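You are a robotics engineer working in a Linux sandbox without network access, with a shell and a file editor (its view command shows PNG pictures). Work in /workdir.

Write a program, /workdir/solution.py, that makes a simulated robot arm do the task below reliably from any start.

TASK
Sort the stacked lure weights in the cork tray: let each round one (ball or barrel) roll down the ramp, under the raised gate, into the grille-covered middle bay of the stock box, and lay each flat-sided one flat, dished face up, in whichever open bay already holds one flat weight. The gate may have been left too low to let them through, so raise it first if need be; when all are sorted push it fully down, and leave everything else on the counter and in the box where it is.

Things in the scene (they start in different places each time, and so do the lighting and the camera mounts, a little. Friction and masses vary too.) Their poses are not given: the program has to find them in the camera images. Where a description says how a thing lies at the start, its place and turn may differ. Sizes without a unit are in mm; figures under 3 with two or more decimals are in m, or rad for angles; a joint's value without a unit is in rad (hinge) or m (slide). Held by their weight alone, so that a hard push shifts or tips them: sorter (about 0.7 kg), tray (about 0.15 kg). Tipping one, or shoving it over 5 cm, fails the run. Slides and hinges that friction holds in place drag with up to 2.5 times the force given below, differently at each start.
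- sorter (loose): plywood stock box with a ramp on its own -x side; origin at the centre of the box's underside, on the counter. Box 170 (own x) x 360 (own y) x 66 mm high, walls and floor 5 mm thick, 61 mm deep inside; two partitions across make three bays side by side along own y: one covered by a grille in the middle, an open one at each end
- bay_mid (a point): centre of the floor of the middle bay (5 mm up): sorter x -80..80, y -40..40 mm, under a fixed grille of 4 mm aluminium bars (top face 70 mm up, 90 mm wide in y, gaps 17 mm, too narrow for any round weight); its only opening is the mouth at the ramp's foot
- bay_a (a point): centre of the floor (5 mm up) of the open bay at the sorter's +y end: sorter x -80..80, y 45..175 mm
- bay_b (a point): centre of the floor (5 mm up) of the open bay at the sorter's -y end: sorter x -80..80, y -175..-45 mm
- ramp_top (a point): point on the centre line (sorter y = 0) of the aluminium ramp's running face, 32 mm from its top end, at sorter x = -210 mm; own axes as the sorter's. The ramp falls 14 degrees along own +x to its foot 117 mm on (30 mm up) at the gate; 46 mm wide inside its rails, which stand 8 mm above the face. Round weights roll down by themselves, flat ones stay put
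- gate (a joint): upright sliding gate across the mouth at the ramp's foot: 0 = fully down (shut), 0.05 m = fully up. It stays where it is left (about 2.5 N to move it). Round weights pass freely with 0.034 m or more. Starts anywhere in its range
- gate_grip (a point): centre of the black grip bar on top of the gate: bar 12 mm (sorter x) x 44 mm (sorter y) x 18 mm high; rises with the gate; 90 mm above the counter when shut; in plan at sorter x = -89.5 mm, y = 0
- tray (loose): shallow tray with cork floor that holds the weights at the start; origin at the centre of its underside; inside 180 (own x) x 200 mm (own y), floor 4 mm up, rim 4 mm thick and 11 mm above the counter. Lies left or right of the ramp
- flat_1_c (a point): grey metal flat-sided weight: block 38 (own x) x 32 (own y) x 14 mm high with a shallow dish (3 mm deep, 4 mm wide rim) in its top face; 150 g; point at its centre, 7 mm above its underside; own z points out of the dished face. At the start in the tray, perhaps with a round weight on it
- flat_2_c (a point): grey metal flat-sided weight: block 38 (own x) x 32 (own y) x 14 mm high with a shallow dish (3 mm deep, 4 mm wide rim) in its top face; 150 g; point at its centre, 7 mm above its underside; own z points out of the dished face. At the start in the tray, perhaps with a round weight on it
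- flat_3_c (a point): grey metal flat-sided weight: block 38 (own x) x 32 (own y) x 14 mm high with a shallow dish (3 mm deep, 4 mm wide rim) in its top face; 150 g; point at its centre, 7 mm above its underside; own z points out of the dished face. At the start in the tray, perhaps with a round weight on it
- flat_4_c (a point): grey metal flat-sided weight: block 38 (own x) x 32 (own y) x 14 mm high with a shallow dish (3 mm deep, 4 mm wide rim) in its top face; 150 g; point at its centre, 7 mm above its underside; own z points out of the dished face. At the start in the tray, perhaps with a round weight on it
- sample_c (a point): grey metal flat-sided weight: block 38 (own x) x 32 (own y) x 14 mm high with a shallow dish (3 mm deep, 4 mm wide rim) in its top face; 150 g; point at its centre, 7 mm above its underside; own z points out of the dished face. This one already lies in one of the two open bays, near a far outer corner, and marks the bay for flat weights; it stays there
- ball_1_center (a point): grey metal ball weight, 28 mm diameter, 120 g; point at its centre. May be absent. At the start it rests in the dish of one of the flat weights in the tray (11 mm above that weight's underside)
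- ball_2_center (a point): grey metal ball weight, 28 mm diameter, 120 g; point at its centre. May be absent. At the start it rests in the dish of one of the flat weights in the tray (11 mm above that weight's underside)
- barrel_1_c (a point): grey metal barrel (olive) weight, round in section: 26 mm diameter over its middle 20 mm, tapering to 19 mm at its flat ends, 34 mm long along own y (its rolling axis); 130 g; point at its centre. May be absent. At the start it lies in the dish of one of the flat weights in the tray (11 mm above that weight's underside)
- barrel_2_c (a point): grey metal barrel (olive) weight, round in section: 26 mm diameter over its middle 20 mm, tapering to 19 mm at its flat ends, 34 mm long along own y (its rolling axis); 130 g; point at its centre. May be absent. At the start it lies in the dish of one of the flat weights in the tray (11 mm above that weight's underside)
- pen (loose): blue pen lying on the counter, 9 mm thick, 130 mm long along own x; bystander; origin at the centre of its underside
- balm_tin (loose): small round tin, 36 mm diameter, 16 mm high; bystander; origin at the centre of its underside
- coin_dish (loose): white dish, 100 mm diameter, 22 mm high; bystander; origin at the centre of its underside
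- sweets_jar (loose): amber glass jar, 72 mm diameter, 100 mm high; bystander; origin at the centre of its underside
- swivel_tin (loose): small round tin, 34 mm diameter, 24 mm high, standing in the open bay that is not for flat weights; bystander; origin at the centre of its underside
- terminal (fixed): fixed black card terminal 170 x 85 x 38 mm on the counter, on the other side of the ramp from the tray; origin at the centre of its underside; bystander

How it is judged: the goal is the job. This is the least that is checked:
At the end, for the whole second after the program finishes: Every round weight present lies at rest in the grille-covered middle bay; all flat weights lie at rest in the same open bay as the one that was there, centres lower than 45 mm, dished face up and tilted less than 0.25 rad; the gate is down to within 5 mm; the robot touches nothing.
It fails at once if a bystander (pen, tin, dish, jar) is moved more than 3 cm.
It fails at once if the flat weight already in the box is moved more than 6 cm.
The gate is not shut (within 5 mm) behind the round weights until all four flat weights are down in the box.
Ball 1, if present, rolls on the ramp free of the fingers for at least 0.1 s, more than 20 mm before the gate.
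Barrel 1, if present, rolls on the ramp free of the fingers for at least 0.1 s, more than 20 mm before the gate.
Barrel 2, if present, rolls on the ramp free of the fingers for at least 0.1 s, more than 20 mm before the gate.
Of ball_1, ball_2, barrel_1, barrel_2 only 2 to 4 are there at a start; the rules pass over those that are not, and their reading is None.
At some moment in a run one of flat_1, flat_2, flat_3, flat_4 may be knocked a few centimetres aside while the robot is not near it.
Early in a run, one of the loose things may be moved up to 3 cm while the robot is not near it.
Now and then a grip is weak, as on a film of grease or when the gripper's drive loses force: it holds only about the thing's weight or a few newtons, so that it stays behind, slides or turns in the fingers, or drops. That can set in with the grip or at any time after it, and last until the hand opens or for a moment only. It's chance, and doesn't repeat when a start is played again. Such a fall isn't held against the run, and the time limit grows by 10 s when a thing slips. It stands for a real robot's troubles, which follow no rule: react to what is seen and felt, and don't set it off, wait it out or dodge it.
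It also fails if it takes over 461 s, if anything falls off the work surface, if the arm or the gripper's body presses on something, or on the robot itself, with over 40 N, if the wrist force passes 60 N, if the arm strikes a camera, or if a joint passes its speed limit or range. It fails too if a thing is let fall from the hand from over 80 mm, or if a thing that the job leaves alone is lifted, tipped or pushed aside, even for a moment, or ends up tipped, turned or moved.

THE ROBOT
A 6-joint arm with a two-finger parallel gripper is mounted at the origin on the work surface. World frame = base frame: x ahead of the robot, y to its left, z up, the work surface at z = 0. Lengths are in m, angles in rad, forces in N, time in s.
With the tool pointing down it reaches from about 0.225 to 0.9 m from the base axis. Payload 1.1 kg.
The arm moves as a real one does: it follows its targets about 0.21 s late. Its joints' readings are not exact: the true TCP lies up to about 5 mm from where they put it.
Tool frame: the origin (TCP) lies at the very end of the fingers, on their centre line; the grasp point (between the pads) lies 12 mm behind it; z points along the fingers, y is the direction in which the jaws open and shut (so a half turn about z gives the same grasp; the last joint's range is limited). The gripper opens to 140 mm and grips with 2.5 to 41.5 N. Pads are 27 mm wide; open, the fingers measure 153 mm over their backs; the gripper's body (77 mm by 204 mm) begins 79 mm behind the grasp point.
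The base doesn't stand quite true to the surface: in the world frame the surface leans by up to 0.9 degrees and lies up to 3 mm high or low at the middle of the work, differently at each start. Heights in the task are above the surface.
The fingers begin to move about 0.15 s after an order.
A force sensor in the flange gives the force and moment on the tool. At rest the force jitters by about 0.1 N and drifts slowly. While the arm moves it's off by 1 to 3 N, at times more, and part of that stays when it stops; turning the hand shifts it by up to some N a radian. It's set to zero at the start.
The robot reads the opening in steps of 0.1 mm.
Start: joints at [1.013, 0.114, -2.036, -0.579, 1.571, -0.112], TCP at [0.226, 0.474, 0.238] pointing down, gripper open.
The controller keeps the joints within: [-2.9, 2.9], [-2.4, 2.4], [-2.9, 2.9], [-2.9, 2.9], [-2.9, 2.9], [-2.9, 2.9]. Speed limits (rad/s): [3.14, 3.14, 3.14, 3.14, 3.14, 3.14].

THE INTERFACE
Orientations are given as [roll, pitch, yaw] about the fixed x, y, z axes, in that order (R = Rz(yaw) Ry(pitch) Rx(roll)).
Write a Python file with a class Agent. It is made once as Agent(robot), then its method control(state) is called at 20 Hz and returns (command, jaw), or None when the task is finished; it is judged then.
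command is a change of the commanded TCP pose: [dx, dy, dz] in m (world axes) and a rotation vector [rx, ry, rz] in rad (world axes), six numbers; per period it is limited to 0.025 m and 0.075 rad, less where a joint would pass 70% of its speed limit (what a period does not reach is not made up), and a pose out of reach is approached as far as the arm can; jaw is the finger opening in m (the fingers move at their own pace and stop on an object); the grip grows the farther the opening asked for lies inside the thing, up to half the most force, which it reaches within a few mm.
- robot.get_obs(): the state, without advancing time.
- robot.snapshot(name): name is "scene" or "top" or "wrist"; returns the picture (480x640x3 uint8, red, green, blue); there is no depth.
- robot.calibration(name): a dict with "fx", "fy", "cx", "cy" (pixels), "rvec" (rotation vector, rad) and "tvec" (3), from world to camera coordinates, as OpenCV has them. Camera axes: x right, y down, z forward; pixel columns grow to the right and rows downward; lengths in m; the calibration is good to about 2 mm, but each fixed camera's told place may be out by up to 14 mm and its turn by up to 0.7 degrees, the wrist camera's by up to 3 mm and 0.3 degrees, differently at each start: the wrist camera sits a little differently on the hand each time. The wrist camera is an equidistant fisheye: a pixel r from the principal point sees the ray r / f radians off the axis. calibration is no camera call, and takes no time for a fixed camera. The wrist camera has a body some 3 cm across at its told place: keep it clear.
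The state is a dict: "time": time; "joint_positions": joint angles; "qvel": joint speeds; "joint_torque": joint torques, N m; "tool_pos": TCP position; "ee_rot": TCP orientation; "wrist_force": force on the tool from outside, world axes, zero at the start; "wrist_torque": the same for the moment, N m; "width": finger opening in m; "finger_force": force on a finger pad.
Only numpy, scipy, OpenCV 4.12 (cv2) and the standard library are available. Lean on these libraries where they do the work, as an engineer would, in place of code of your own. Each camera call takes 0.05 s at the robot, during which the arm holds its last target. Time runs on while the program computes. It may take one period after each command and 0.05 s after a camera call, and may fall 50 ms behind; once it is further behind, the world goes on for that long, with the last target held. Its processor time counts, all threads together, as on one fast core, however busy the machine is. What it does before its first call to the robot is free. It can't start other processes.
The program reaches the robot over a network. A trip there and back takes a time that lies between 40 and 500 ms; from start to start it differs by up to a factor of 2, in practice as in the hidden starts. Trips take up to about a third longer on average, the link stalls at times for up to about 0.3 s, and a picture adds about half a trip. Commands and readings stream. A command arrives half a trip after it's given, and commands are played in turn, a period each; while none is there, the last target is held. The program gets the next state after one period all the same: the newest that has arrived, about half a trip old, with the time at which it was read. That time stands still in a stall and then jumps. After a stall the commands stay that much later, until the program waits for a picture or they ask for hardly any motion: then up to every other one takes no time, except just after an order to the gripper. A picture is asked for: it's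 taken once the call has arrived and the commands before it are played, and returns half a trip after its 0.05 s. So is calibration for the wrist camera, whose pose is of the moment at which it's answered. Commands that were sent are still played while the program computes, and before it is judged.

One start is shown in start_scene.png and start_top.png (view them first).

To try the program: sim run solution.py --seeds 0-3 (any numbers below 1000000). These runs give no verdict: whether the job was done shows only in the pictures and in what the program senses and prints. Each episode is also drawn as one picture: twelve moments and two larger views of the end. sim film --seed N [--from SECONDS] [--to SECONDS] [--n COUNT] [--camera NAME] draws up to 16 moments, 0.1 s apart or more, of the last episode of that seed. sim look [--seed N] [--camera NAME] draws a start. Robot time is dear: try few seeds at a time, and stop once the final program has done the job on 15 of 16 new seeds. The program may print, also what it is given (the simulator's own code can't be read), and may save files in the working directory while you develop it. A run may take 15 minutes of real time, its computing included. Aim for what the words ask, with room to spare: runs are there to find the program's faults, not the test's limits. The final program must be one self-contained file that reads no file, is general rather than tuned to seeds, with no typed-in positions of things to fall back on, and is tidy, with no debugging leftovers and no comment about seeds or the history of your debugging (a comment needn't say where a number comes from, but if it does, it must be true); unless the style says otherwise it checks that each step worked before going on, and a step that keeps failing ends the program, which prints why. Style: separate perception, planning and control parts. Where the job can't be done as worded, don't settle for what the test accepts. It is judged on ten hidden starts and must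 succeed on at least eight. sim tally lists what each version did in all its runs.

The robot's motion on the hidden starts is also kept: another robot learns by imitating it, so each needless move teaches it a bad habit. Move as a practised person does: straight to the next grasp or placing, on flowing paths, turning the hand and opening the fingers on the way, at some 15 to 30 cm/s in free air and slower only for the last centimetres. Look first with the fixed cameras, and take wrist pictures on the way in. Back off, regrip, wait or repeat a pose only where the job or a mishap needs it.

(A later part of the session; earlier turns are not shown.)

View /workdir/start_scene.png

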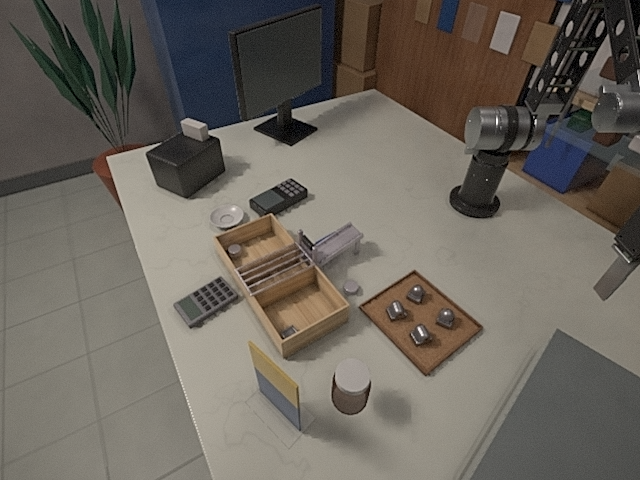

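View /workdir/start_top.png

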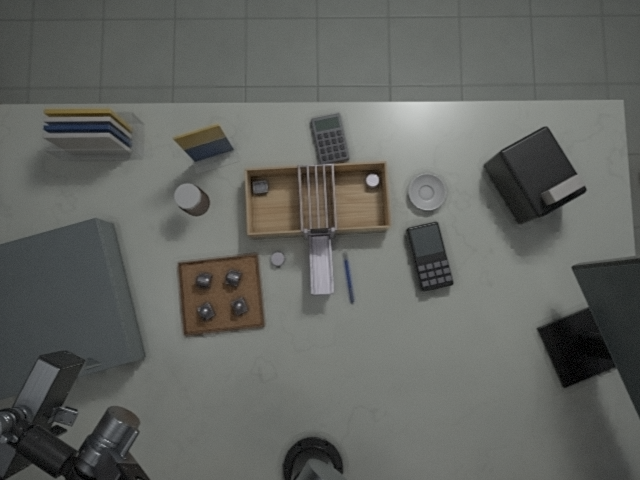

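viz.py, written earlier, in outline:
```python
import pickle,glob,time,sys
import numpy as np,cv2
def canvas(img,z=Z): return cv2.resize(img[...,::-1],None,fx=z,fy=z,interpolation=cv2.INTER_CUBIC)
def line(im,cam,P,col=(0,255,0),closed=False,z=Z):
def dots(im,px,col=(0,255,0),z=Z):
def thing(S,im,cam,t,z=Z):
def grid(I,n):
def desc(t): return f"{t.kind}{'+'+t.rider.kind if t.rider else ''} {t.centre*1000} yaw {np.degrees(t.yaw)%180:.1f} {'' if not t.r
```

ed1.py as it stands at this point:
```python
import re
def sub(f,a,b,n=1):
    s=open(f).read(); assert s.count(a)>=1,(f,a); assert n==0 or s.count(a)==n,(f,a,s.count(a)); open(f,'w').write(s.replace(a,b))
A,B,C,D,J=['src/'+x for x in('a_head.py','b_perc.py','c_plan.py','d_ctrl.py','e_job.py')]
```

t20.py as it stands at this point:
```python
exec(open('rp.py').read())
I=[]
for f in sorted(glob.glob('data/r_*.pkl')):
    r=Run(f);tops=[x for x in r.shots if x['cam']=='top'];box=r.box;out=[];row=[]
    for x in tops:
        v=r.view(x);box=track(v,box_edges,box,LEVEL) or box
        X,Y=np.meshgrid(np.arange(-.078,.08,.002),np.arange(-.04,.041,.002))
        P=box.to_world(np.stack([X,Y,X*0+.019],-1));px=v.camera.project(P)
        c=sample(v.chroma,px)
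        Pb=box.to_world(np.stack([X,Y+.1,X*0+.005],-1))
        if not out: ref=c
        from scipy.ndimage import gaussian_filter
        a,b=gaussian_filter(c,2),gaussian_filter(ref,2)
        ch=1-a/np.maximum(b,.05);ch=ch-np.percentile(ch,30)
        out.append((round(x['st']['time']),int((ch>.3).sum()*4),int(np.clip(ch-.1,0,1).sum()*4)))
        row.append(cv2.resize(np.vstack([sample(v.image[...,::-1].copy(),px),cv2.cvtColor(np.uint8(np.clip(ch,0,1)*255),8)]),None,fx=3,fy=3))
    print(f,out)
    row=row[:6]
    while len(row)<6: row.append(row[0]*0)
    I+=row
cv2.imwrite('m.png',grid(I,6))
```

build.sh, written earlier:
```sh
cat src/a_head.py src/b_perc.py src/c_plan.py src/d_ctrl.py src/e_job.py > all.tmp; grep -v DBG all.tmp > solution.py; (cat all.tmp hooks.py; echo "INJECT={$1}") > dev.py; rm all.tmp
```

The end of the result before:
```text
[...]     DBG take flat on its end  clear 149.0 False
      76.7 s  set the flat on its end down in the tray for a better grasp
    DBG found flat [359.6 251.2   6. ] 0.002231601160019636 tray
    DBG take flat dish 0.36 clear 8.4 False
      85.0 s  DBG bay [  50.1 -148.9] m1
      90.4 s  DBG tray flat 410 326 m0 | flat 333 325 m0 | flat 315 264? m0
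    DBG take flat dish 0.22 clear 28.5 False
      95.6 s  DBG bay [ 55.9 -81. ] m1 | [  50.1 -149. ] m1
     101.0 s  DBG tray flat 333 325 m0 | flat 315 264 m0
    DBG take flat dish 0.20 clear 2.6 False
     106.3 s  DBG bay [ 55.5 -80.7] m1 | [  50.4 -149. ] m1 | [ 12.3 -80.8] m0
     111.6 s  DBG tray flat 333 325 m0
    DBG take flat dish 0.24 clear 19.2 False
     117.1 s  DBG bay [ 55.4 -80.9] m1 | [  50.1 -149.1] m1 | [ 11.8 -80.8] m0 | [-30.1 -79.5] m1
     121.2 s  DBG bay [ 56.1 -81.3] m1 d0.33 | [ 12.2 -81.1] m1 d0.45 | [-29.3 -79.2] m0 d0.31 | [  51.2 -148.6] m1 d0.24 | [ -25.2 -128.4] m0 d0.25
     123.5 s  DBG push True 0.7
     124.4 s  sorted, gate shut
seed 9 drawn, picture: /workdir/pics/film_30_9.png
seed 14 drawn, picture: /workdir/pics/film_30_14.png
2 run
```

```bash
cd /workdir && cat > t26.py <<'E'
from viz import *
for f in sorted(glob.glob('data/v1/r_*.pkl'))+sorted(glob.glob('data/r_*.pkl'))+['data/fd5.pkl']:
    L=load(f)['log'];segs=[];cur=None
    for st,p,j in L:
        on=st['finger_force']>1 and st['width']>j+.006
        if on: cur=(cur or [])+[st]
        elif cur: segs.append(cur);cur=None
    o=[]
    for s in segs:
        F=np.array([x['finger_force'] for x in s]);T=np.array([x['time'] for x in s])
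        w=(F<14)&(T>T[0]+.12)
        if w[:-1].any(): o.append(f"t{T[0]:.0f} w{s[0]['width']*1000:.0f} dur{T[-1]-T[0]:.1f} weak {T[w][0]-T[0]:.1f}-{T[w][-1]-T[0]:.1f} F{np.median(F[w]):.1f}")
    print(f,len(segs),o)
E
python3 t26.py
```

```text
data/v1/r_0053555.pkl 9 []
data/v1/r_0084051.pkl 8 ['t13 w34 dur0.7 weak 0.2-0.7 F5.0']
data/v1/r_0146214.pkl 6 []
data/v1/r_0197013.pkl 7 ['t15 w27 dur3.8 weak 0.2-0.7 F3.0']
data/v1/r_0287147.pkl 8 ['t64 w32 dur4.4 weak 1.9-1.9 F11.6']
data/v1/r_0478325.pkl 9 []
data/v1/r_0479422.pkl 7 []
data/v1/r_0598287.pkl 10 ['t33 w34 dur0.9 weak 0.2-0.9 F7.6', 't51 w32 dur0.8 weak 0.2-0.8 F7.2']
data/r_0053555.pkl 6 ['t42 w34 dur0.8 weak 0.2-0.8 F3.2']
data/r_0071415.pkl 11 ['t38 w34 dur0.8 weak 0.2-0.8 F2.8']
data/r_0146214.pkl 1 []
data/r_0197013.pkl 12 ['t95 w32 dur0.8 weak 0.2-0.8 F3.9']
data/r_0259248.pkl 8 ['t13 w27 dur4.2 weak 0.2-0.5 F3.9', 't47 w32 dur0.6 weak 0.2-0.6 F3.9']
data/r_0384963.pkl 13 []
data/r_0479422.pkl 7 []
data/fd5.pkl 9 []
```

```bash
cd /workdir && sh build.sh && python3 -m pyflakes solution.py; awk 'length>112' solution.py; sed -n '/^# The job/,$p' solution.py; sed -n '/^class Scene/,/def find_in_place/p' solution.py
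```

```bash
cd /workdir && sim run solution.py --seeds 100-103
```

```text
# The job
# ----------------------------------------------------------------------------------------

GATE_RAISED = 43 * MM       # midway between letting the weights pass and the end stop
GATE_ENOUGH = GATE_PASSES + 2.5 * MM      # a measured height that allows for its error
TRIES = 4


class Job:
    """The order of the work. Its steps are generators that yield the arm's commands."""

    def __init__(self, robot, arm):
        self.arm, self.cameras = arm, Cameras(robot)
        self.home = arm.pose.copy()
        self.scene = None
        self.owed = {"flat": FLAT_COUNT, "round": None}      # weights still to be sorted
        self.gate_unchecked = self.ramp_unchecked = False
        self.fallen = None       # (name, place) of a weight that is to be picked up again
        self.setbacks = 0

    def report(self, text):
        print(f"{self.arm.state['time']:6.1f} s  {text}")

    def setback(self, text):
        """Note a step that failed; too many in a row end the job."""
        self.report(text)
        self.setbacks += 1
        if self.setbacks >= 2 * TRIES:
            raise JobError(f"{self.setbacks} setbacks in a row, the last: {text}")

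    def run(self):
        top, side_view = self.cameras.fixed("top"), self.cameras.fixed("scene")
        self.cameras.read_mount()
        self.scene = Scene(top)
        lift = self.scene.gate_lift(side_view)
        if lift is None or lift < GATE_ENOUGH:
            yield from self.raise_gate()
        while True:
            if self.fallen:
                yield from self.recover(*self.fallen)
            elif self.owed["round"] is None or self.scene.tray.things:
                yield from self.sort_next()
            elif any(self.owed.values()):
                yield from self.recover(max(self.owed, key=self.owed.get), self.scene.tray.frame.origin)
            elif (yield from self.inspect()):
                break
        yield from self.shut_gate()
        self.report("sorted, gate shut")

    # Moving and looking

    def travel(self, end, jaw=None):
        """Go to a pose through free air; the fingers move once they are clear of where they were."""
        waypoints = route(self.arm.pose, end, self.scene.box)
        clear = max(waypoints[0][2] - self.arm.pose[2] - 0.015, 0.0)
        jaw = jaw if self.cameras.calibrated else FULL_OPENING
        return (yield from self.arm.move(waypoints, jaw=jaw, jaw_after=clear))

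    def look(self, place=None, settle=SETTLE):
        """A wrist picture, from which the tray or the box is located anew."""
        for _ in range(TRIES):
            yield from self.arm.wait(settle)
            view, state = self.cameras.wrist(self.arm.hold is not None)
            self.arm.resync(state)
            if place is None or self.scene.locate(view, place):
                return view
            self.report(f"cannot make out the {place.name}; looking from higher up")
            yield from self.arm.move([self.arm.pose + pose(0.04 * UP, 0.0)])
            settle = SETTLE
        raise JobError(f"the {place.name} is not where it was")

    def overview(self, yaw):
        """Hand pose from which the wrist camera sees all of the tray."""
        return pose(self.scene.tray.frame.origin + 0.11 * UP - 0.03 * turn_z(yaw)[:, 0], yaw)

    # The gate

    def at_gate(self, height, yaw, ahead=0.0):
        return pose(self.scene.box.to_world([GATE_GRIP[0] + ahead, 0, height]), yaw)

    def raise_gate(self):
        """Pull the gate up by its grip bar, held across its thickness."""
        arm, scene = self.arm, self.scene
        for _ in range(TRIES):
            yield from self.travel(self.at_gate(OVER_GATE, scene.box.yaw + np.pi / 2, 0.015), 0.06)
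            lift = measure_gate((yield from self.look(scene.bay)), scene.box)
            if lift >= GATE_ENOUGH:
                return
            yaw, height, size = scene.box.yaw + np.pi / 2, GATE_GRIP[2] - 4 * MM, 2 * GATE_BAR_HALF[0]
            raised = ((yield from arm.lower(self.at_gate(height + lift, yaw), 0.04, size + 0.016))
                      and (yield from arm.grip(size))
                      and (yield from arm.move([self.at_gate(height + GATE_RAISED, yaw)], speed=0.06)))
            yield from arm.wait(0.15)
            yield from arm.release(size + 0.016)
            if raised:
                self.gate_unchecked = True
                return
            self.report("the gate slipped from the fingers")
        raise JobError("the gate cannot be raised")

    def shut_gate(self):
        """Push the gate down with the finger tips until it is felt to be at its stop."""
        arm, scene = self.arm, self.scene
        shut = GATE_GRIP[2] + GATE_BAR_HALF[2]
        for _ in range(TRIES):
            yaw, unloaded = scene.box.yaw, arm.state["wrist_force"][2]
            stroke = [self.at_gate(shut + lift, yaw) for lift in (GATE_TRAVEL + 4 * MM, -0.5 * MM)]
            yield from arm.move(stroke, speed=0.08, end_speed=0.025, radius=0.01)
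            stopped = yield from arm.press_down(self.at_gate(shut - 4 * MM, yaw)[2], unloaded + 10)
            left = scene.box.to_local(arm.state["tool_pos"])[2] - shut
            if stopped and left < 3.5 * MM:
                yield from arm.move([arm.pose + pose(0.05 * UP, 0.0)])
                yield from arm.wait(SETTLE)
                return
            self.report("the gate did not reach its stop")
            yield from self.travel(self.at_gate(OVER_GATE, yaw))
            yield from self.look(scene.bay)
        raise JobError("the gate cannot be shut")

    # The weights

    def earlier_steps_worked(self):
        """Check with a fixed camera, while the arm settles, on the gate and on the ramp."""
        scene = self.scene
        if self.gate_unchecked:
            self.gate_unchecked = False
            lift = scene.gate_lift(self.cameras.fixed("scene"))
            if lift is not None and lift < GATE_PASSES - 2.5 * MM:
                self.setback("the gate is still too low")
                yield from self.raise_gate()
                return False
        if self.ramp_unchecked:
            self.ramp_unchecked = False
            top = self.cameras.fixed("top")
            scene.follow_box(top)
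            spot = scene.stuck_on_ramp(top)
            if not scene.rolled_in(top):
                self.setback("the round weight has not arrived under the grille")
                yield from self.clear_ramp(spot)
                return False
        return True

    def sort_next(self):
        """Take the next weight from the tray to where it belongs."""
        arm, scene, tray = self.arm, self.scene, self.scene.tray
        grasp = next_grasp(tray, tray.things, arm.pose, scene.box.yaw)
        if self.owed["round"] is None:
            yield from self.travel(self.overview(grasp.yaw if grasp else scene.box.yaw), 0.1)
        else:
            above = np.r_[grasp.tcp[:2], tray.frame.origin[2] + HOVER] - 0.015 * turn_z(grasp.yaw)[:, 0]
            yield from self.travel(pose(above, grasp.yaw), grasp.opening)
        settle = 0.0 if self.gate_unchecked or self.ramp_unchecked else SETTLE
        if not (yield from self.earlier_steps_worked()):
            return
        view = yield from self.look(tray, settle)
        tray.update(view, TRAY_KINDS)
        if scene.tints is None and any(thing.group == "flat" for thing in tray.seen):
            scene.tints = learn_tints(view, tray.seen)
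        self.owed["round"] = max(self.owed["round"] or 0, tray.count("round"))
        face_up = [thing for thing in tray.seen if not face_down(view, thing)]
        grasp = next_grasp(tray, face_up or tray.seen, arm.pose, scene.box.yaw)
        if grasp is None:
            self.setback("no weight is in full view here")
        else:
            yield from self.take(grasp, tray, view)

    def take(self, grasp, ground, view):
        """Pick a weight up from where a picture has just shown it, and deliver it."""
        arm, thing, tray = self.arm, grasp.thing, self.scene.tray
        if face_down(view, thing) and ground is tray:
            turn = plan_quarter_turn(self.scene, thing)
            if turn:
                return (yield from self.tip_over(thing, *turn))
        in_tray = thing in tray.everything()
        feel = 0.0 if in_tray and grasp.clearance > MM else 0.02
        yield from arm.lower(pose(grasp.tcp, grasp.yaw), 0.045 if in_tray else 0.085, grasp.opening, feel)
        held = arm.pose[2] < thing.centre[2] + 4 * MM and (yield from arm.grip(grasp.size))
        if isinstance(ground, Place) and (held or not in_tray):
            ground.remove(thing)
        if not held:
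            yield from arm.release(grasp.opening)
            self.fallen = None if in_tray else (thing.name, thing.centre)
            return self.setback(f"the fingers did not close on the {thing.kind}")
        grasp.tcp[2] = arm.pose[2]
        if grasp.makeshift or thing.kind != thing.name or face_down(view, thing):
            yield from self.set_down(grasp)
        else:
            yield from (self.roll if thing.group == "round" else self.lay)(grasp)
        if arm.lost_at is not None:
            self.setback(f"the {thing.kind} slipped from the fingers")
            self.fallen = (thing.name, arm.lost_at)

    def delivered(self, group):
        self.owed[group] = max(self.owed[group] - 1, 0)
        self.setbacks = 0

    def roll(self, grasp):
        """Let the held round weight go at the top of the ramp."""
        arm, scene = self.arm, self.scene
        watch = scene.box.to_world([-BOX_HALF[0] - CAMERA_AHEAD + 0.008, 0, 0.12])
        if not (yield from self.travel(pose(watch, scene.box.yaw))):
            return
        yield from self.look(scene.bay)
        if arm.hold is not None:
            yield from arm.lower(plan_release(scene.box, grasp), 0.025)
        if arm.hold is not None:
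            yield from arm.release(grasp.size + RELEASE_GAP)
            yield from arm.wait(0.1)
        if arm.lost_at is None or (scene.ground_at(arm.lost_at)[0] == "ramp"
                                   and scene.box.to_local(arm.lost_at)[2] < 0.09):
            arm.lost_at, self.ramp_unchecked = None, True
            self.delivered("round")

    def lay(self, grasp):
        """Lay the held flat weight in its bay."""
        arm, bay = self.arm, self.scene.bay
        slot = plan_slot(bay, grasp)
        if not (yield from self.travel(viewpoint(bay, slot[:3], slot[3], CARRY))):
            return
        view = yield from self.look(bay)
        if arm.hold is None:
            return
        bay.update(view, ("flat",))
        slot = plan_slot(bay, grasp)
        yield from arm.lower(slot, CARRY)
        if arm.hold is not None:
            yield from arm.release(grasp.size + RELEASE_GAP)
        if arm.lost_at is None:
            turn = np.pi / 2 if grasp.size > 35 * MM else 0.0
            bay.things.append(Thing("flat", slot[:3] + (grasp.depth - MM) * UP, slot[3] + turn))
            self.delivered("flat")

    def inspect(self):
        """From above the gate: are all the flat weights in their bay, dished face up?"""
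        scene = self.scene
        yield from self.travel(self.at_gate(OVER_GATE, scene.box.yaw), 0.0)
        view = yield from self.look(scene.bay)
        scene.bay.update(view, ("flat",))
        for thing in scene.bay.seen:
            if face_down(view, thing) and not scene.was_in_bay(thing):
                self.setback("a flat weight in the bay lies face down")
                scene.bay.remove(thing)
                self.owed["flat"], self.fallen = 1, ("flat", thing.centre)
                return False
        short = FLAT_COUNT + 1 - len(scene.bay.things + scene.bay.glimpsed)
        if short > 0:
            self.setback(f"the bay is {short} short of flat weights")
            self.owed["flat"] = short
        return short <= 0

    # Mishaps

    def recover(self, name, point):
        """Find a weight that is missing: first where it was last, then with the top camera."""
        scene, self.fallen = self.scene, None
        group = "flat" if name == "flat" else "round"
        if (yield from self.visit(name, point)):
            return
        yield from self.travel(self.home, FULL_OPENING)
        yield from self.arm.wait(SETTLE)
        top = self.cameras.fixed("top")
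        scene.follow_box(top)
        if group == "round" and scene.rolled_in(top):
            self.report("it has rolled in after all")
            return self.delivered("round")
        spots = scene.strays(top, group)
        for spot in spots[:3]:
            if (yield from self.visit(name, spot)):
                return
        if group == "flat" or scene.ground_at(point)[0] != "ramp":
            raise JobError(f"a {group} weight is lost and cannot be found")
        self.report("it left the ramp and lies nowhere else, so it is taken to be behind the gate")
        self.delivered("round")

    def visit(self, name, point):
        """Look for a lost weight around a point and deal with it; False if it is not there."""
        scene = self.scene
        yield from self.travel(plan_search_view(scene, point), 0.11)
        view = yield from self.look()
        found = scene.find_fallen(view, SHAPES[name], point)
        if found is None:
            return False
        thing, ground = found
        if isinstance(ground, Place) and ground is not scene.tray and thing.kind == "flat":
            own = as_obstacle(thing)[0]
            if any(gap(own, as_obstacle(t)[0]) < -2 * MM for t in ground.things if t is not thing):
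                thing.centre = thing.centre + FLAT_HALF[2] * UP      # it rests on another one
            elif (ground is scene.bay and thing in ground.seen and thing.misfit < 0.03
                  and not face_down(view, thing)):
                self.report("it fell into its bay and lies as it should")
                self.delivered("flat")
                return True
        if (ground is scene.tray and len(ground.things) > 1 and face_down(view, thing)
                and not plan_quarter_turn(scene, thing)):
            return True          # there will be room to tip it once the others are gone
        grasp = plan_fallen_grasp(scene, thing, ground)
        if grasp is None:
            raise JobError(f"the {thing.kind} lies where the fingers cannot get at it")
        yield from self.take(grasp, ground, view)
        return True

    def clear_ramp(self, spot):
        """Deal with a round weight that did not roll in: raise the gate, or fetch the weight."""
        if spot is not None:
            lift = self.scene.gate_lift(self.cameras.fixed("scene"))
            if lift is None or lift < GATE_ENOUGH:
                yield from self.raise_gate()
            if self.gate_unchecked:
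                self.ramp_unchecked = True
                return
        else:
            x = (RELEASE_X + RAMP_FOOT_X) / 2
            spot = self.scene.box.to_world([x, 0, ramp_height(x)])
        self.owed["round"] += 1
        self.fallen = ("round", spot)

    def set_down(self, grasp):
        """Bring a weight that cannot be delivered as it is held back to the tray."""
        arm, tray = self.arm, self.scene.tray
        spot = plan_set_down(tray, grasp, self.scene.box.yaw)
        if (yield from self.travel(pose(np.r_[spot[:2], tray.frame.origin[2] + HOVER], spot[3]))):
            yield from arm.lower(spot, 0.03)
        if arm.hold is not None:
            yield from arm.release(grasp.size + RELEASE_GAP)
            self.fallen = (grasp.thing.name, spot[:3])
            self.setback(f"set the {grasp.thing.kind} down in the tray for a better grasp")
        yield from self.straighten()

    def tip_over(self, thing, start, end, size):
        """Stand a flat weight that lies face down on its side."""
        arm, up = self.arm, pose(0.045 * UP, 0.0)
        if (yield from arm.lower(start, 0.045, size + 0.014)) and (yield from arm.grip(size)):
            yield from arm.move([start + up, end + up], radius=0.03)
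            yield from arm.lower(end, 0.03)
        yield from arm.release(size + 0.014)
        yield from self.straighten()
        self.scene.tray.remove(thing)
        self.fallen = ("flat", thing.centre)
        self.setback("tipped a flat weight that lay face down")

    def straighten(self):
        """Rise from the tray and point the hand down again."""
        start = self.arm.pose
        if start[4]:
            upright = pose(start[:3] + HOVER * UP, start[3])
            yield from self.arm.move([start + pose(0.04 * UP, 0.0), upright], radius=0.03)


class Agent:
    def __init__(self, robot):
        self.robot, self.arm, self.job, self.steps = robot, None, None, None

    def control(self, state):
        if self.arm is None:
            self.arm = Arm(state)
            self.job = Job(self.robot, self.arm)
            self.steps = self.job.run()
        self.arm.sense(state)
        try:
            return next(self.steps, None)
        except JobError as error:
            print(f"Stopped: {error}")
            return None
class Scene:
    """Where the box, the tray and the weights are, as last seen."""

    def __init__(self, top):
        self.reference = top
        self.top_box, self.top_tray = find_box_and_tray(top)     # as the top camera places them
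        self.tray = Place("tray", TRAY_FLOOR, TRAY_INSIDE, TRAY_RIM)
        bays = [Place("bay", BOX_FLOOR, BAY_HALF, BOX_HEIGHT, side * BAY_Y) for side in (1, -1)]
        self.tray.frame, bays[0].frame, bays[1].frame = self.top_tray, self.top_box, self.top_box
        for place in (self.tray, *bays):
            region = place.region(top, place.frame)
            place.things = find_things(top, place.frame, place.floor, region, place.usual)
        bays.sort(key=lambda bay: bay.count("tin") - bay.count("flat"))
        if len({bay.count("tin") - bay.count("flat") for bay in bays}) == 1:
            raise JobError("cannot tell which bay holds the flat weight")
        self.bay, self.tin_bay = bays
        self.sample_spots = [self.box.to_local(thing.centre) for thing in self.bay.things]
        self.bay.usual, self.tin_bay.usual = ("flat",), ("swivel tin",)
        self.empty_ramp = ramp_profile(top, self.top_box)[1]
        self.empty_middle_bay, self.metal_in_middle_bay = middle_bay_chroma(top, self.top_box), 0.0
        self.lean, self.measured = np.zeros(2), set()
        self.tints = None        # of the weights and of the counter
        self.clutter = []        # plan points of other things around a weight on the counter

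    @property
    def box(self):
        return self.bay.frame

    def was_in_bay(self, thing):
        """Whether a thing is the flat weight that marked the bay."""
        return any(plan_distance(self.box.to_local(thing.centre), spot) < 0.025 for spot in self.sample_spots)

    def locate(self, view, place):
        """Refine the frame of the tray, or of the box, from a wrist picture."""
        start = Frame(np.r_[place.frame.params[:4], self.lean])
        lean_sigma = 0.002 if self.measured else 0.008
        sigma = (0.03, 0.03, 1.5 * MM if place.name in self.measured else 5 * MM, 0.2, lean_sigma, lean_sigma)
        frame = track(view, tray_edges if place is self.tray else box_edges, start, sigma,
                      0.04 if place.name in self.measured else 0.055)
        if frame is None:
            return False
        old = place.frame
        for other in (self.tray, self.bay, self.tin_bay):
            if other.name == place.name:
                other.move_to(frame)
            elif not self.measured:      # the top camera's error is much the same for both
                origin = other.frame.origin + frame.origin - old.origin
                origin[2] = frame.to_world(old.to_local(other.frame.origin))[2]
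                other.move_to(Frame(np.r_[origin, other.frame.yaw, frame.params[4:]]))
        self.measured.add(place.name)
        self.lean = frame.params[4:]
        return True

    def gate_lift(self, view):
        """The gate's height from a scene picture; None if the box cannot be made out."""
        box = track(view, box_edges, self.box, OBLIQUE, 0.06)
        return box and measure_gate(view, box)

    def follow_box(self, top):
        """Keep up with the box in a new top picture."""
        self.top_box = track(top, box_edges, self.top_box, LEVEL) or self.top_box

    def rolled_in(self, top):
        """Whether a top picture shows more metal under the grille than there was before."""
        greyness = 1 - middle_bay_chroma(top, self.top_box) / np.maximum(self.empty_middle_bay, 0.05)
        area = np.clip(greyness - np.percentile(greyness, 30) - 0.1, 0, 1).sum() * (2 * MM) ** 2
        if area < self.metal_in_middle_bay + 130 * MM ** 2:
            return False
        self.metal_in_middle_bay = area
        return True

    def stuck_on_ramp(self, top):
        """Where a top picture shows something on the ramp, or None."""
        x, light = ramp_profile(top, self.top_box)
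        change = light - self.empty_ramp
        change -= median_filter(change, 41, mode="reflect")
        if change.min() > -0.25:
            return None
        x = x[change.argmin()]
        return self.box.to_world([x, 0, ramp_height(x)])

    def ground_at(self, point):
        """What lies under a point: a Place or "ramp", "grille" or "counter"; and its surface."""
        for place in (self.tray, self.bay, self.tin_bay):
            if place.covers(point, 4 * MM):
                return place, place.frame.to_world(np.r_[place.frame.to_local(point)[:2], place.floor])
        x, y, _ = self.box.to_local(point)
        if abs(y) < RAMP_HALF_WIDTH + 3 * MM and RAMP_END_X < x < -BOX_HALF[0]:
            return "ramp", self.box.to_world([x, y, ramp_height(x)])
        if self.box.covers(point, BOX_HALF):
            return "grille", self.box.to_world([x, y, GRILLE_TOP])
        nearest = min((self.box, self.tray.frame), key=lambda frame: plan_distance(frame.origin, point))
        return "counter", nearest.to_world(np.r_[nearest.to_local(point)[:2], 0])

    def find_in_place(self, view, place, shapes):
```

```text
seed 100: ran (87.59 s, 2.08 s of it while the program computed)
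  peaks (forces smoothed over 0.04 s; joint_speed as a share of its limit): {'wrist_N': 14.52, 'joint_speed': 0.4}
  printed:
      60.7 s  the flat slipped from the fingers
      85.9 s  sorted, gate shut
seed 101: ran (84.26 s, 2.18 s of it while the program computed)
  peaks (forces smoothed over 0.04 s; joint_speed as a share of its limit): {'wrist_N': 14.01, 'joint_speed': 0.36}
  printed:
      82.6 s  sorted, gate shut
seed 102: ran (88.72 s, 2.1 s of it while the program computed)
  peaks (forces smoothed over 0.04 s; joint_speed as a share of its limit): {'wrist_N': 13.36, 'joint_speed': 0.26}
  printed:
      41.7 s  the flat slipped from the fingers
      87.0 s  sorted, gate shut
seed 103: ran (66.35 s, 1.81 s of it while the program computed)
  peaks (forces smoothed over 0.04 s; joint_speed as a share of its limit): {'wrist_N': 15.55, 'joint_speed': 0.38}
  printed:
      64.7 s  sorted, gate shut
seed 100 drawn, picture: /workdir/pics/film_34_100.png
seed 101 drawn, picture: /workdir/pics/film_34_101.png
seed 102 drawn, picture: /workdir/pics/film_34_102.png
seed 103 drawn, picture: /workdir/pics/film_34_103.png
4 run
```

```bash
cd /workdir && cat > ends.py <<'E'
import sys,glob,cv2,numpy as np
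I=[]
for s in sys.argv[1:]:
    f=max(glob.glob(f'pics/film_*_{s}.png'),key=lambda f:int(f.split('_')[1]));im=cv2.imread(f)[675:].copy();cv2.putText(im,s,(10,440),0,1,(0,255,255),2);I.append(im)
cv2.imwrite('m.png',np.vstack(I))
E
python3 ends.py 100 101 102 103
cat > ed9.py <<'E'
from ed1 import *
sub(J,'''    def raise_gate(self):
        """Pull the gate up by its grip bar, held across its thickness."""''','''    def raise_gate(self, enough=GATE_ENOUGH):
        """Unless a close look shows it high enough, pull the gate up by its grip bar."""''')
sub(J,'            if lift >= GATE_ENOUGH:\n','            if lift >= enough:\n')
sub(J,'''            spot = scene.stuck_on_ramp(top)
            if not''','''            if not''')
sub(J,'self.clear_ramp(spot)','self.clear_ramp(scene.stuck_on_ramp(top))')
s=open(J).read()
a=s.index('        if spot is not None:\n            lift');b=s.index('    def set_down')
s=s[:a]+'''        box, middle = self.scene.box, (RELEASE_X + RAMP_FOOT_X) / 2
        if spot is None or box.to_local(spot)[0] > middle:
            yield from self.raise_gate(GATE_RAISED - 3 * MM)
        if self.gate_unchecked:
            self.ramp_unchecked = True
        else:
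            self.owed["round"] += 1
            self.fallen = ("round", box.to_world([middle, 0, ramp_height(middle)]) if spot is None else spot)

'''+s[b:]
open(J,'w').write(s)
sub(J,'''        if group == "flat" or scene.ground_at(point)[0] != "ramp":
            raise JobError(f"a {group} weight is lost and cannot be found")
        self.report("it left the ramp and lies nowhere else, so it is taken to be behind the gate")
''','''        if name != "round":
            raise JobError(f"a {name} weight is lost and cannot be found")
        self.report("no round weight is to be seen outside the box; going on")
''')
sub(J,'''        """Find a weight that is missing: first where it was last, then with the top camera."""''','''        """Find a weight that is missing: first where it was last, then with the top camera.

        A "round" one is missing only by a count, which the gate or a false sighting may have upset.
        """''')
sub(J,'''        self.owed["round"] = max(self.owed["round"] or 0, tray.count("round"))
''','''        rounds = sum((thing.rider or thing).group == "round" for thing in tray.seen)
        self.owed["round"] = max(self.owed["round"] or 0, rounds)
''')
E
python3 ed9.py; sh build.sh; cat >> dev.py <<'E'
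_g=Scene.gate_lift;_n=[0]
def _gl(s,v):
    _n[0]+=1
    return .045 if _n[0]==1 else _g(s,v)
Scene.gate_lift=_gl
E
sim run dev.py --seeds 5
```

View /workdir/m.png

```text
seed 5: ran (76.38 s, 2.31 s of it while the program computed)
  peaks (forces smoothed over 0.04 s; joint_speed as a share of its limit): {'wrist_N': 15.24, 'joint_speed': 0.4}
  printed:
    DBG gate 0.045
    data/r_0197013.pkl
       5.4 s  DBG tray [442.9 177.1  -0.8 -14.3   7.5   5.8] moved [-2.8 -3.4 -0.8 28.5]
       5.4 s  DBG tray flat 489 216 m0 | flat+barrel 481 138 m1 | flat+ball 403 223 m1 | flat 406 139 m0
    DBG take ball  clear 51.8 False
      10.6 s  DBG bay [667.6 -76.2  -4.7 -30.4  12.8   5.6] moved [ 2.9  1.9 -0.7 13.1]
    DBG grille 0 0
      13.4 s  the round weight has not arrived under the grille
    DBG ramp -0.18
    DBG gate 0.011
    DBG gate now 0.043
    DBG grille 280 280
      24.8 s  DBG tray flat 488 217 m0 | flat+barrel 481 138 m1 | flat 402 223 m0 | flat 406 140 m0
    DBG take barrel  clear 1000.0 False
    DBG grille 821 540
      33.6 s  DBG tray flat 488 217 m0 | flat 481 138 m0 | flat 402 223 m0 | flat 406 140 m0
    DBG take flat dish 0.28 clear 29.9 False
      38.1 s  DBG bay [ 46.7 147.1] m1
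      43.0 s  DBG tray flat 487 217 m0 | flat 402 223 m0 | flat 405 140? m0
    DBG take flat dish 0.24 clear 29.4 False
      47.6 s  DBG bay [55.6 79.5] m1 | [ 46.7 147.1] m1
      52.4 s  DBG tray flat 401 224 m0 | flat 405 140 m0
    DBG take flat dish 0.30 clear 29.3 False
      57.1 s  DBG bay [55.4 79.4] m0 | [ 46.7 147. ] m1 | [13.7 78.8] m0
      61.7 s  DBG tray flat 402 224 m0
    DBG take flat dish 0.25 clear 23.6 False
      66.5 s  DBG bay [55.5 79.3] m0 | [17.5 78.3] m0 | [-21.7  61.5] m1 | [ 46.7 147. ] m0
      70.7 s  DBG bay [55.5 79.6] m1 d0.24 | [16.8 78.5] m1 d0.26 | [-21.6  62.9] m1 d0.18 | [ 46.7 146.7] m1 d0.39 | [-26.5 109.8] m1 d0.31
      73.7 s  DBG push True 0.8
      74.6 s  sorted, gate shut
seed 5 drawn, picture: /workdir/pics/film_35_5.png
1 run
```

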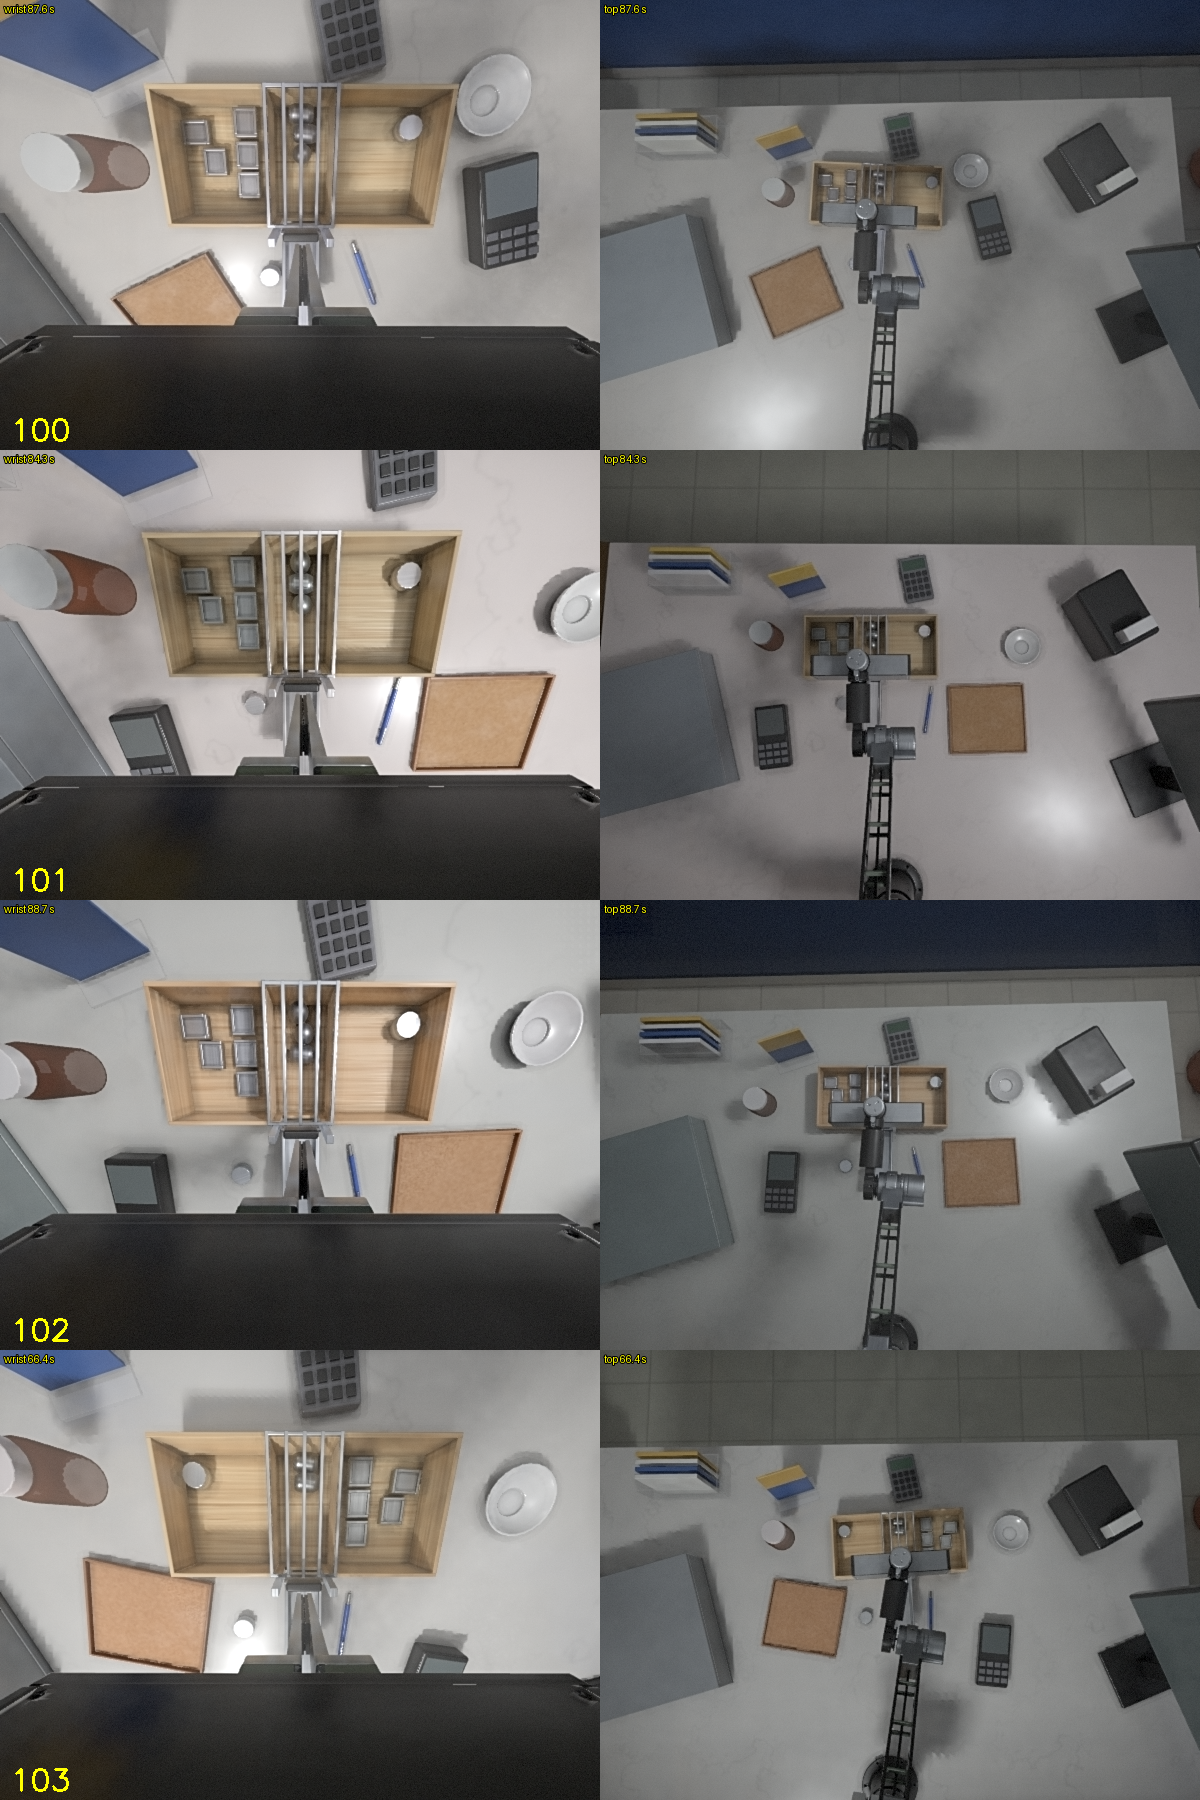

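```bash
cd /workdir && sh build.sh && python3 -m pyflakes solution.py; grep -n -i "dbg\|seed" solution.py; md5sum solution.py; sim run solution.py --seeds 2001-2004 && python3 ends.py 2001 2002 2003 2004
```

View /workdir/m.png

```text
4783379f65181d004bc02f74850466c9  solution.py
seed 2001: ran (90.9 s, 2.1 s of it while the program computed)
  peaks (forces smoothed over 0.04 s; joint_speed as a share of its limit): {'wrist_N': 18.99, 'joint_speed': 0.32}
  printed:
      89.2 s  sorted, gate shut
seed 2002: ran (83.07 s, 1.95 s of it while the program computed)
  peaks (forces smoothed over 0.04 s; joint_speed as a share of its limit): {'wrist_N': 14.42, 'joint_speed': 0.31}
  printed:
      81.5 s  sorted, gate shut
seed 2003: ran (74.89 s, 2.14 s of it while the program computed)
  peaks (forces smoothed over 0.04 s; joint_speed as a share of its limit): {'wrist_N': 12.95, 'joint_speed': 0.42}
  printed:
      41.5 s  the flat slipped from the fingers
      73.3 s  sorted, gate shut
seed 2004: ran (109.77 s, 3.03 s of it while the program computed)
  peaks (forces smoothed over 0.04 s; joint_speed as a share of its limit): {'wrist_N': 12.52, 'joint_speed': 0.37}
  printed:
      46.5 s  the round weight has not arrived under the grille
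      62.1 s  no round weight is to be seen outside the box; going on
     108.0 s  sorted, gate shut
seed 2001 drawn, picture: /workdir/pics/film_39_2001.png
seed 2002 drawn, picture: /workdir/pics/film_39_2002.png
seed 2003 drawn, picture: /workdir/pics/film_39_2003.png
seed 2004 drawn, picture: /workdir/pics/film_39_2004.png
4 run
```

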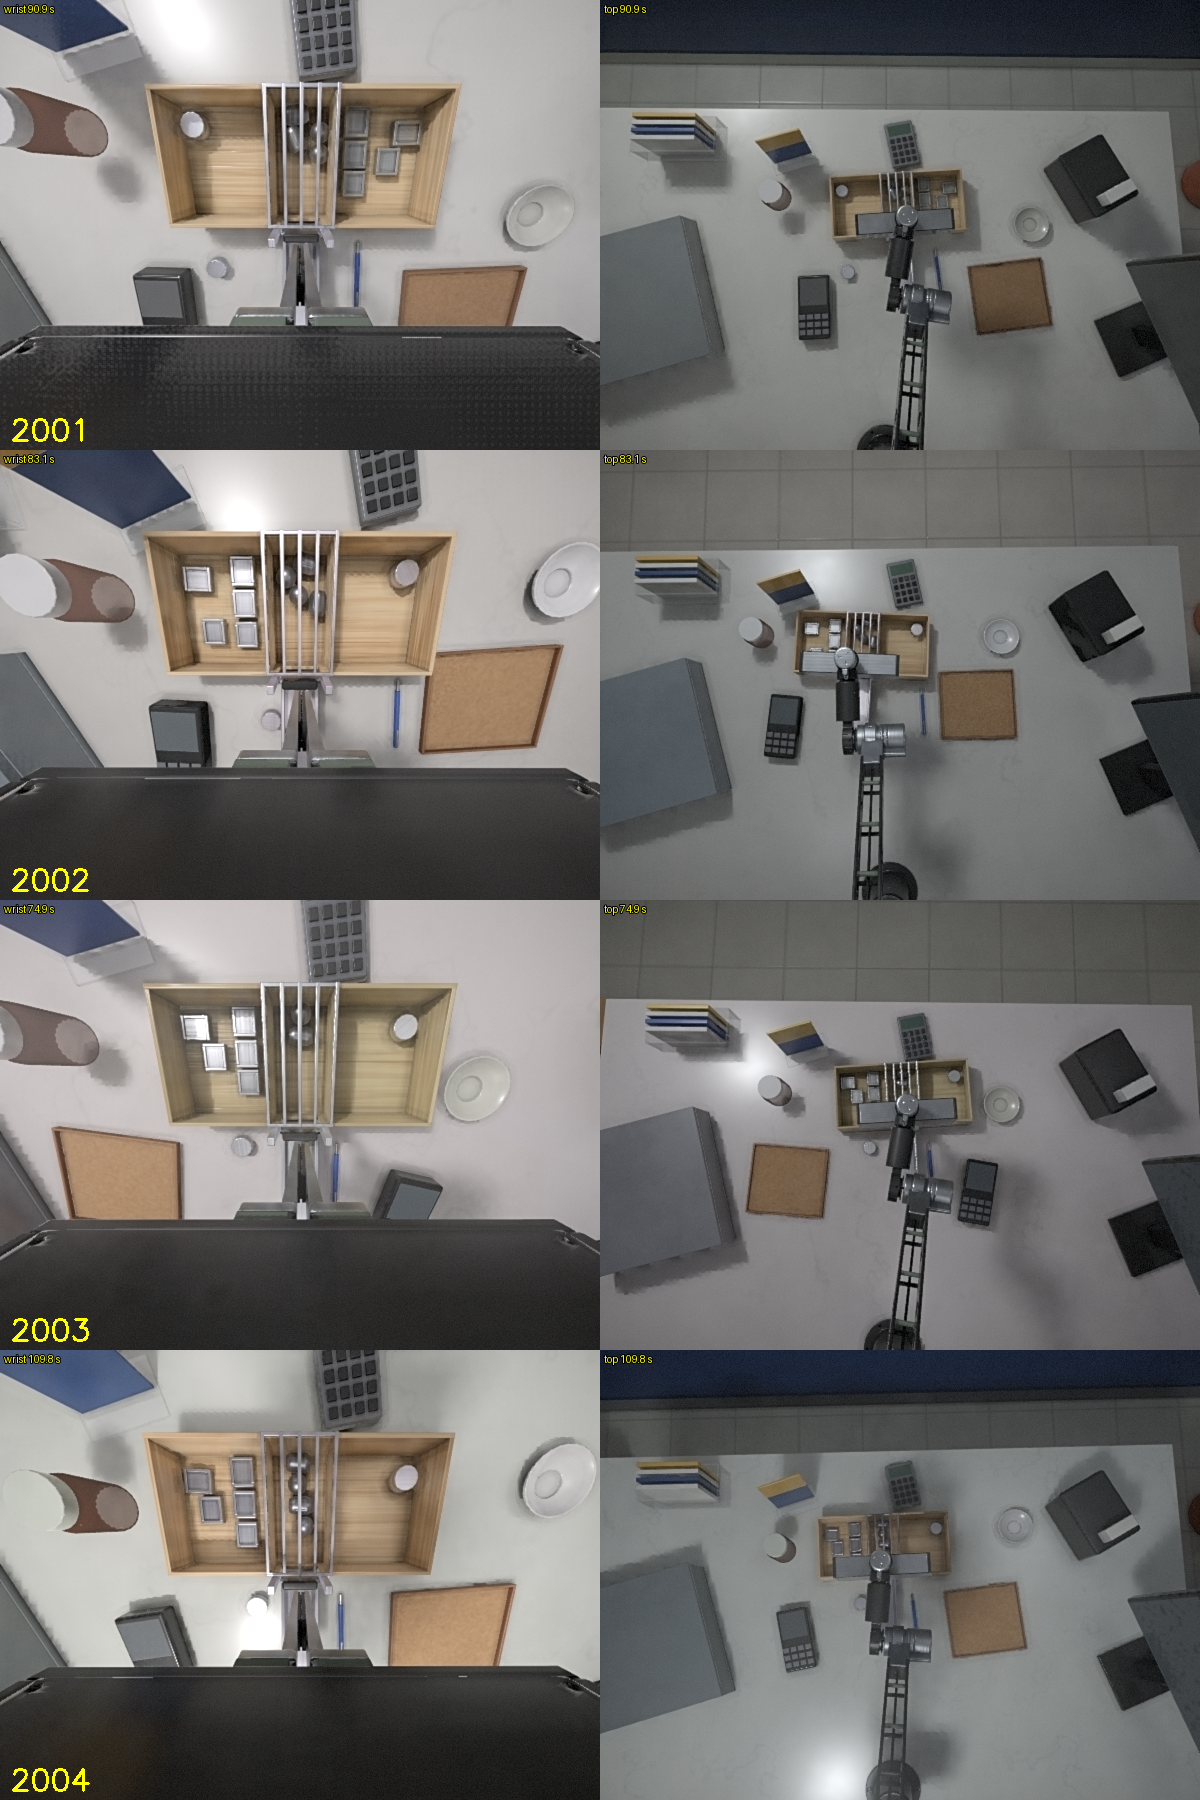

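```bash
cd /workdir && sim run dev.py --seeds 2004 | grep -v "DBG bay\|DBG take\|DBG tray"; cat > t20.py <<'E'
exec(open('rp.py').read())
I=[];D={}
for f in sorted(glob.glob('data/r_*.pkl'))+['data/fd5.pkl']:
    r=Run(f);tops=[x for x in r.shots if x['cam']=='top'];box=r.box;row=[];D[f]=[]
    for x in tops:
        v=r.view(x);box=track(v,box_edges,box,LEVEL) or box
        X,Y=np.meshgrid(np.arange(-.056,.08,.002),np.arange(-.04,.041,.002))
        px=v.camera.project(box.to_world(np.stack([X,Y,X*0+.019],-1)))
        c=middle_bay_chroma(v,box);D[f].append((x['st']['time'],c));ch=1-c/np.maximum(D[f][0][1],.05)
        row.append(cv2.resize(np.vstack([sample(v.image[...,::-1].copy(),px),cv2.cvtColor(np.uint8(np.clip(ch+.2,0,1.2)*212),8)]),None,fx=2.4,fy=2.4))
    row=row[:7]
    while len(row)<7: row.append(row[0]*0)
    if len(tops)>2: I+=row;print(f)
pickle.dump(D,open('mid.pkl','wb'))
cv2.imwrite('m.png',grid(I,7))
E
python3 t20.py
```

View /workdir/m.png

```text
seed 2004: ran (94.14 s, 2.38 s of it while the program computed)
  peaks (forces smoothed over 0.04 s; joint_speed as a share of its limit): {'wrist_N': 12.78, 'joint_speed': 0.25}
  printed:
    DBG gate 0.031000000000000003
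    data/r_0166520.pkl
    DBG gate 0.033
    DBG gate now 0.033999999999999996
    DBG grille 688 688
    DBG grille 985 297
    DBG grille 1760 775
    DBG grille 2090 331
      91.5 s  DBG push True 0.7
      92.4 s  sorted, gate shut
seed 2004 drawn, picture: /workdir/pics/film_40_2004.png
1 run
data/r_0053555.pkl
data/r_0071415.pkl
data/r_0166520.pkl
data/r_0197013.pkl
data/r_0259248.pkl
data/r_0384963.pkl
data/r_0479422.pkl
data/fd5.pkl
```

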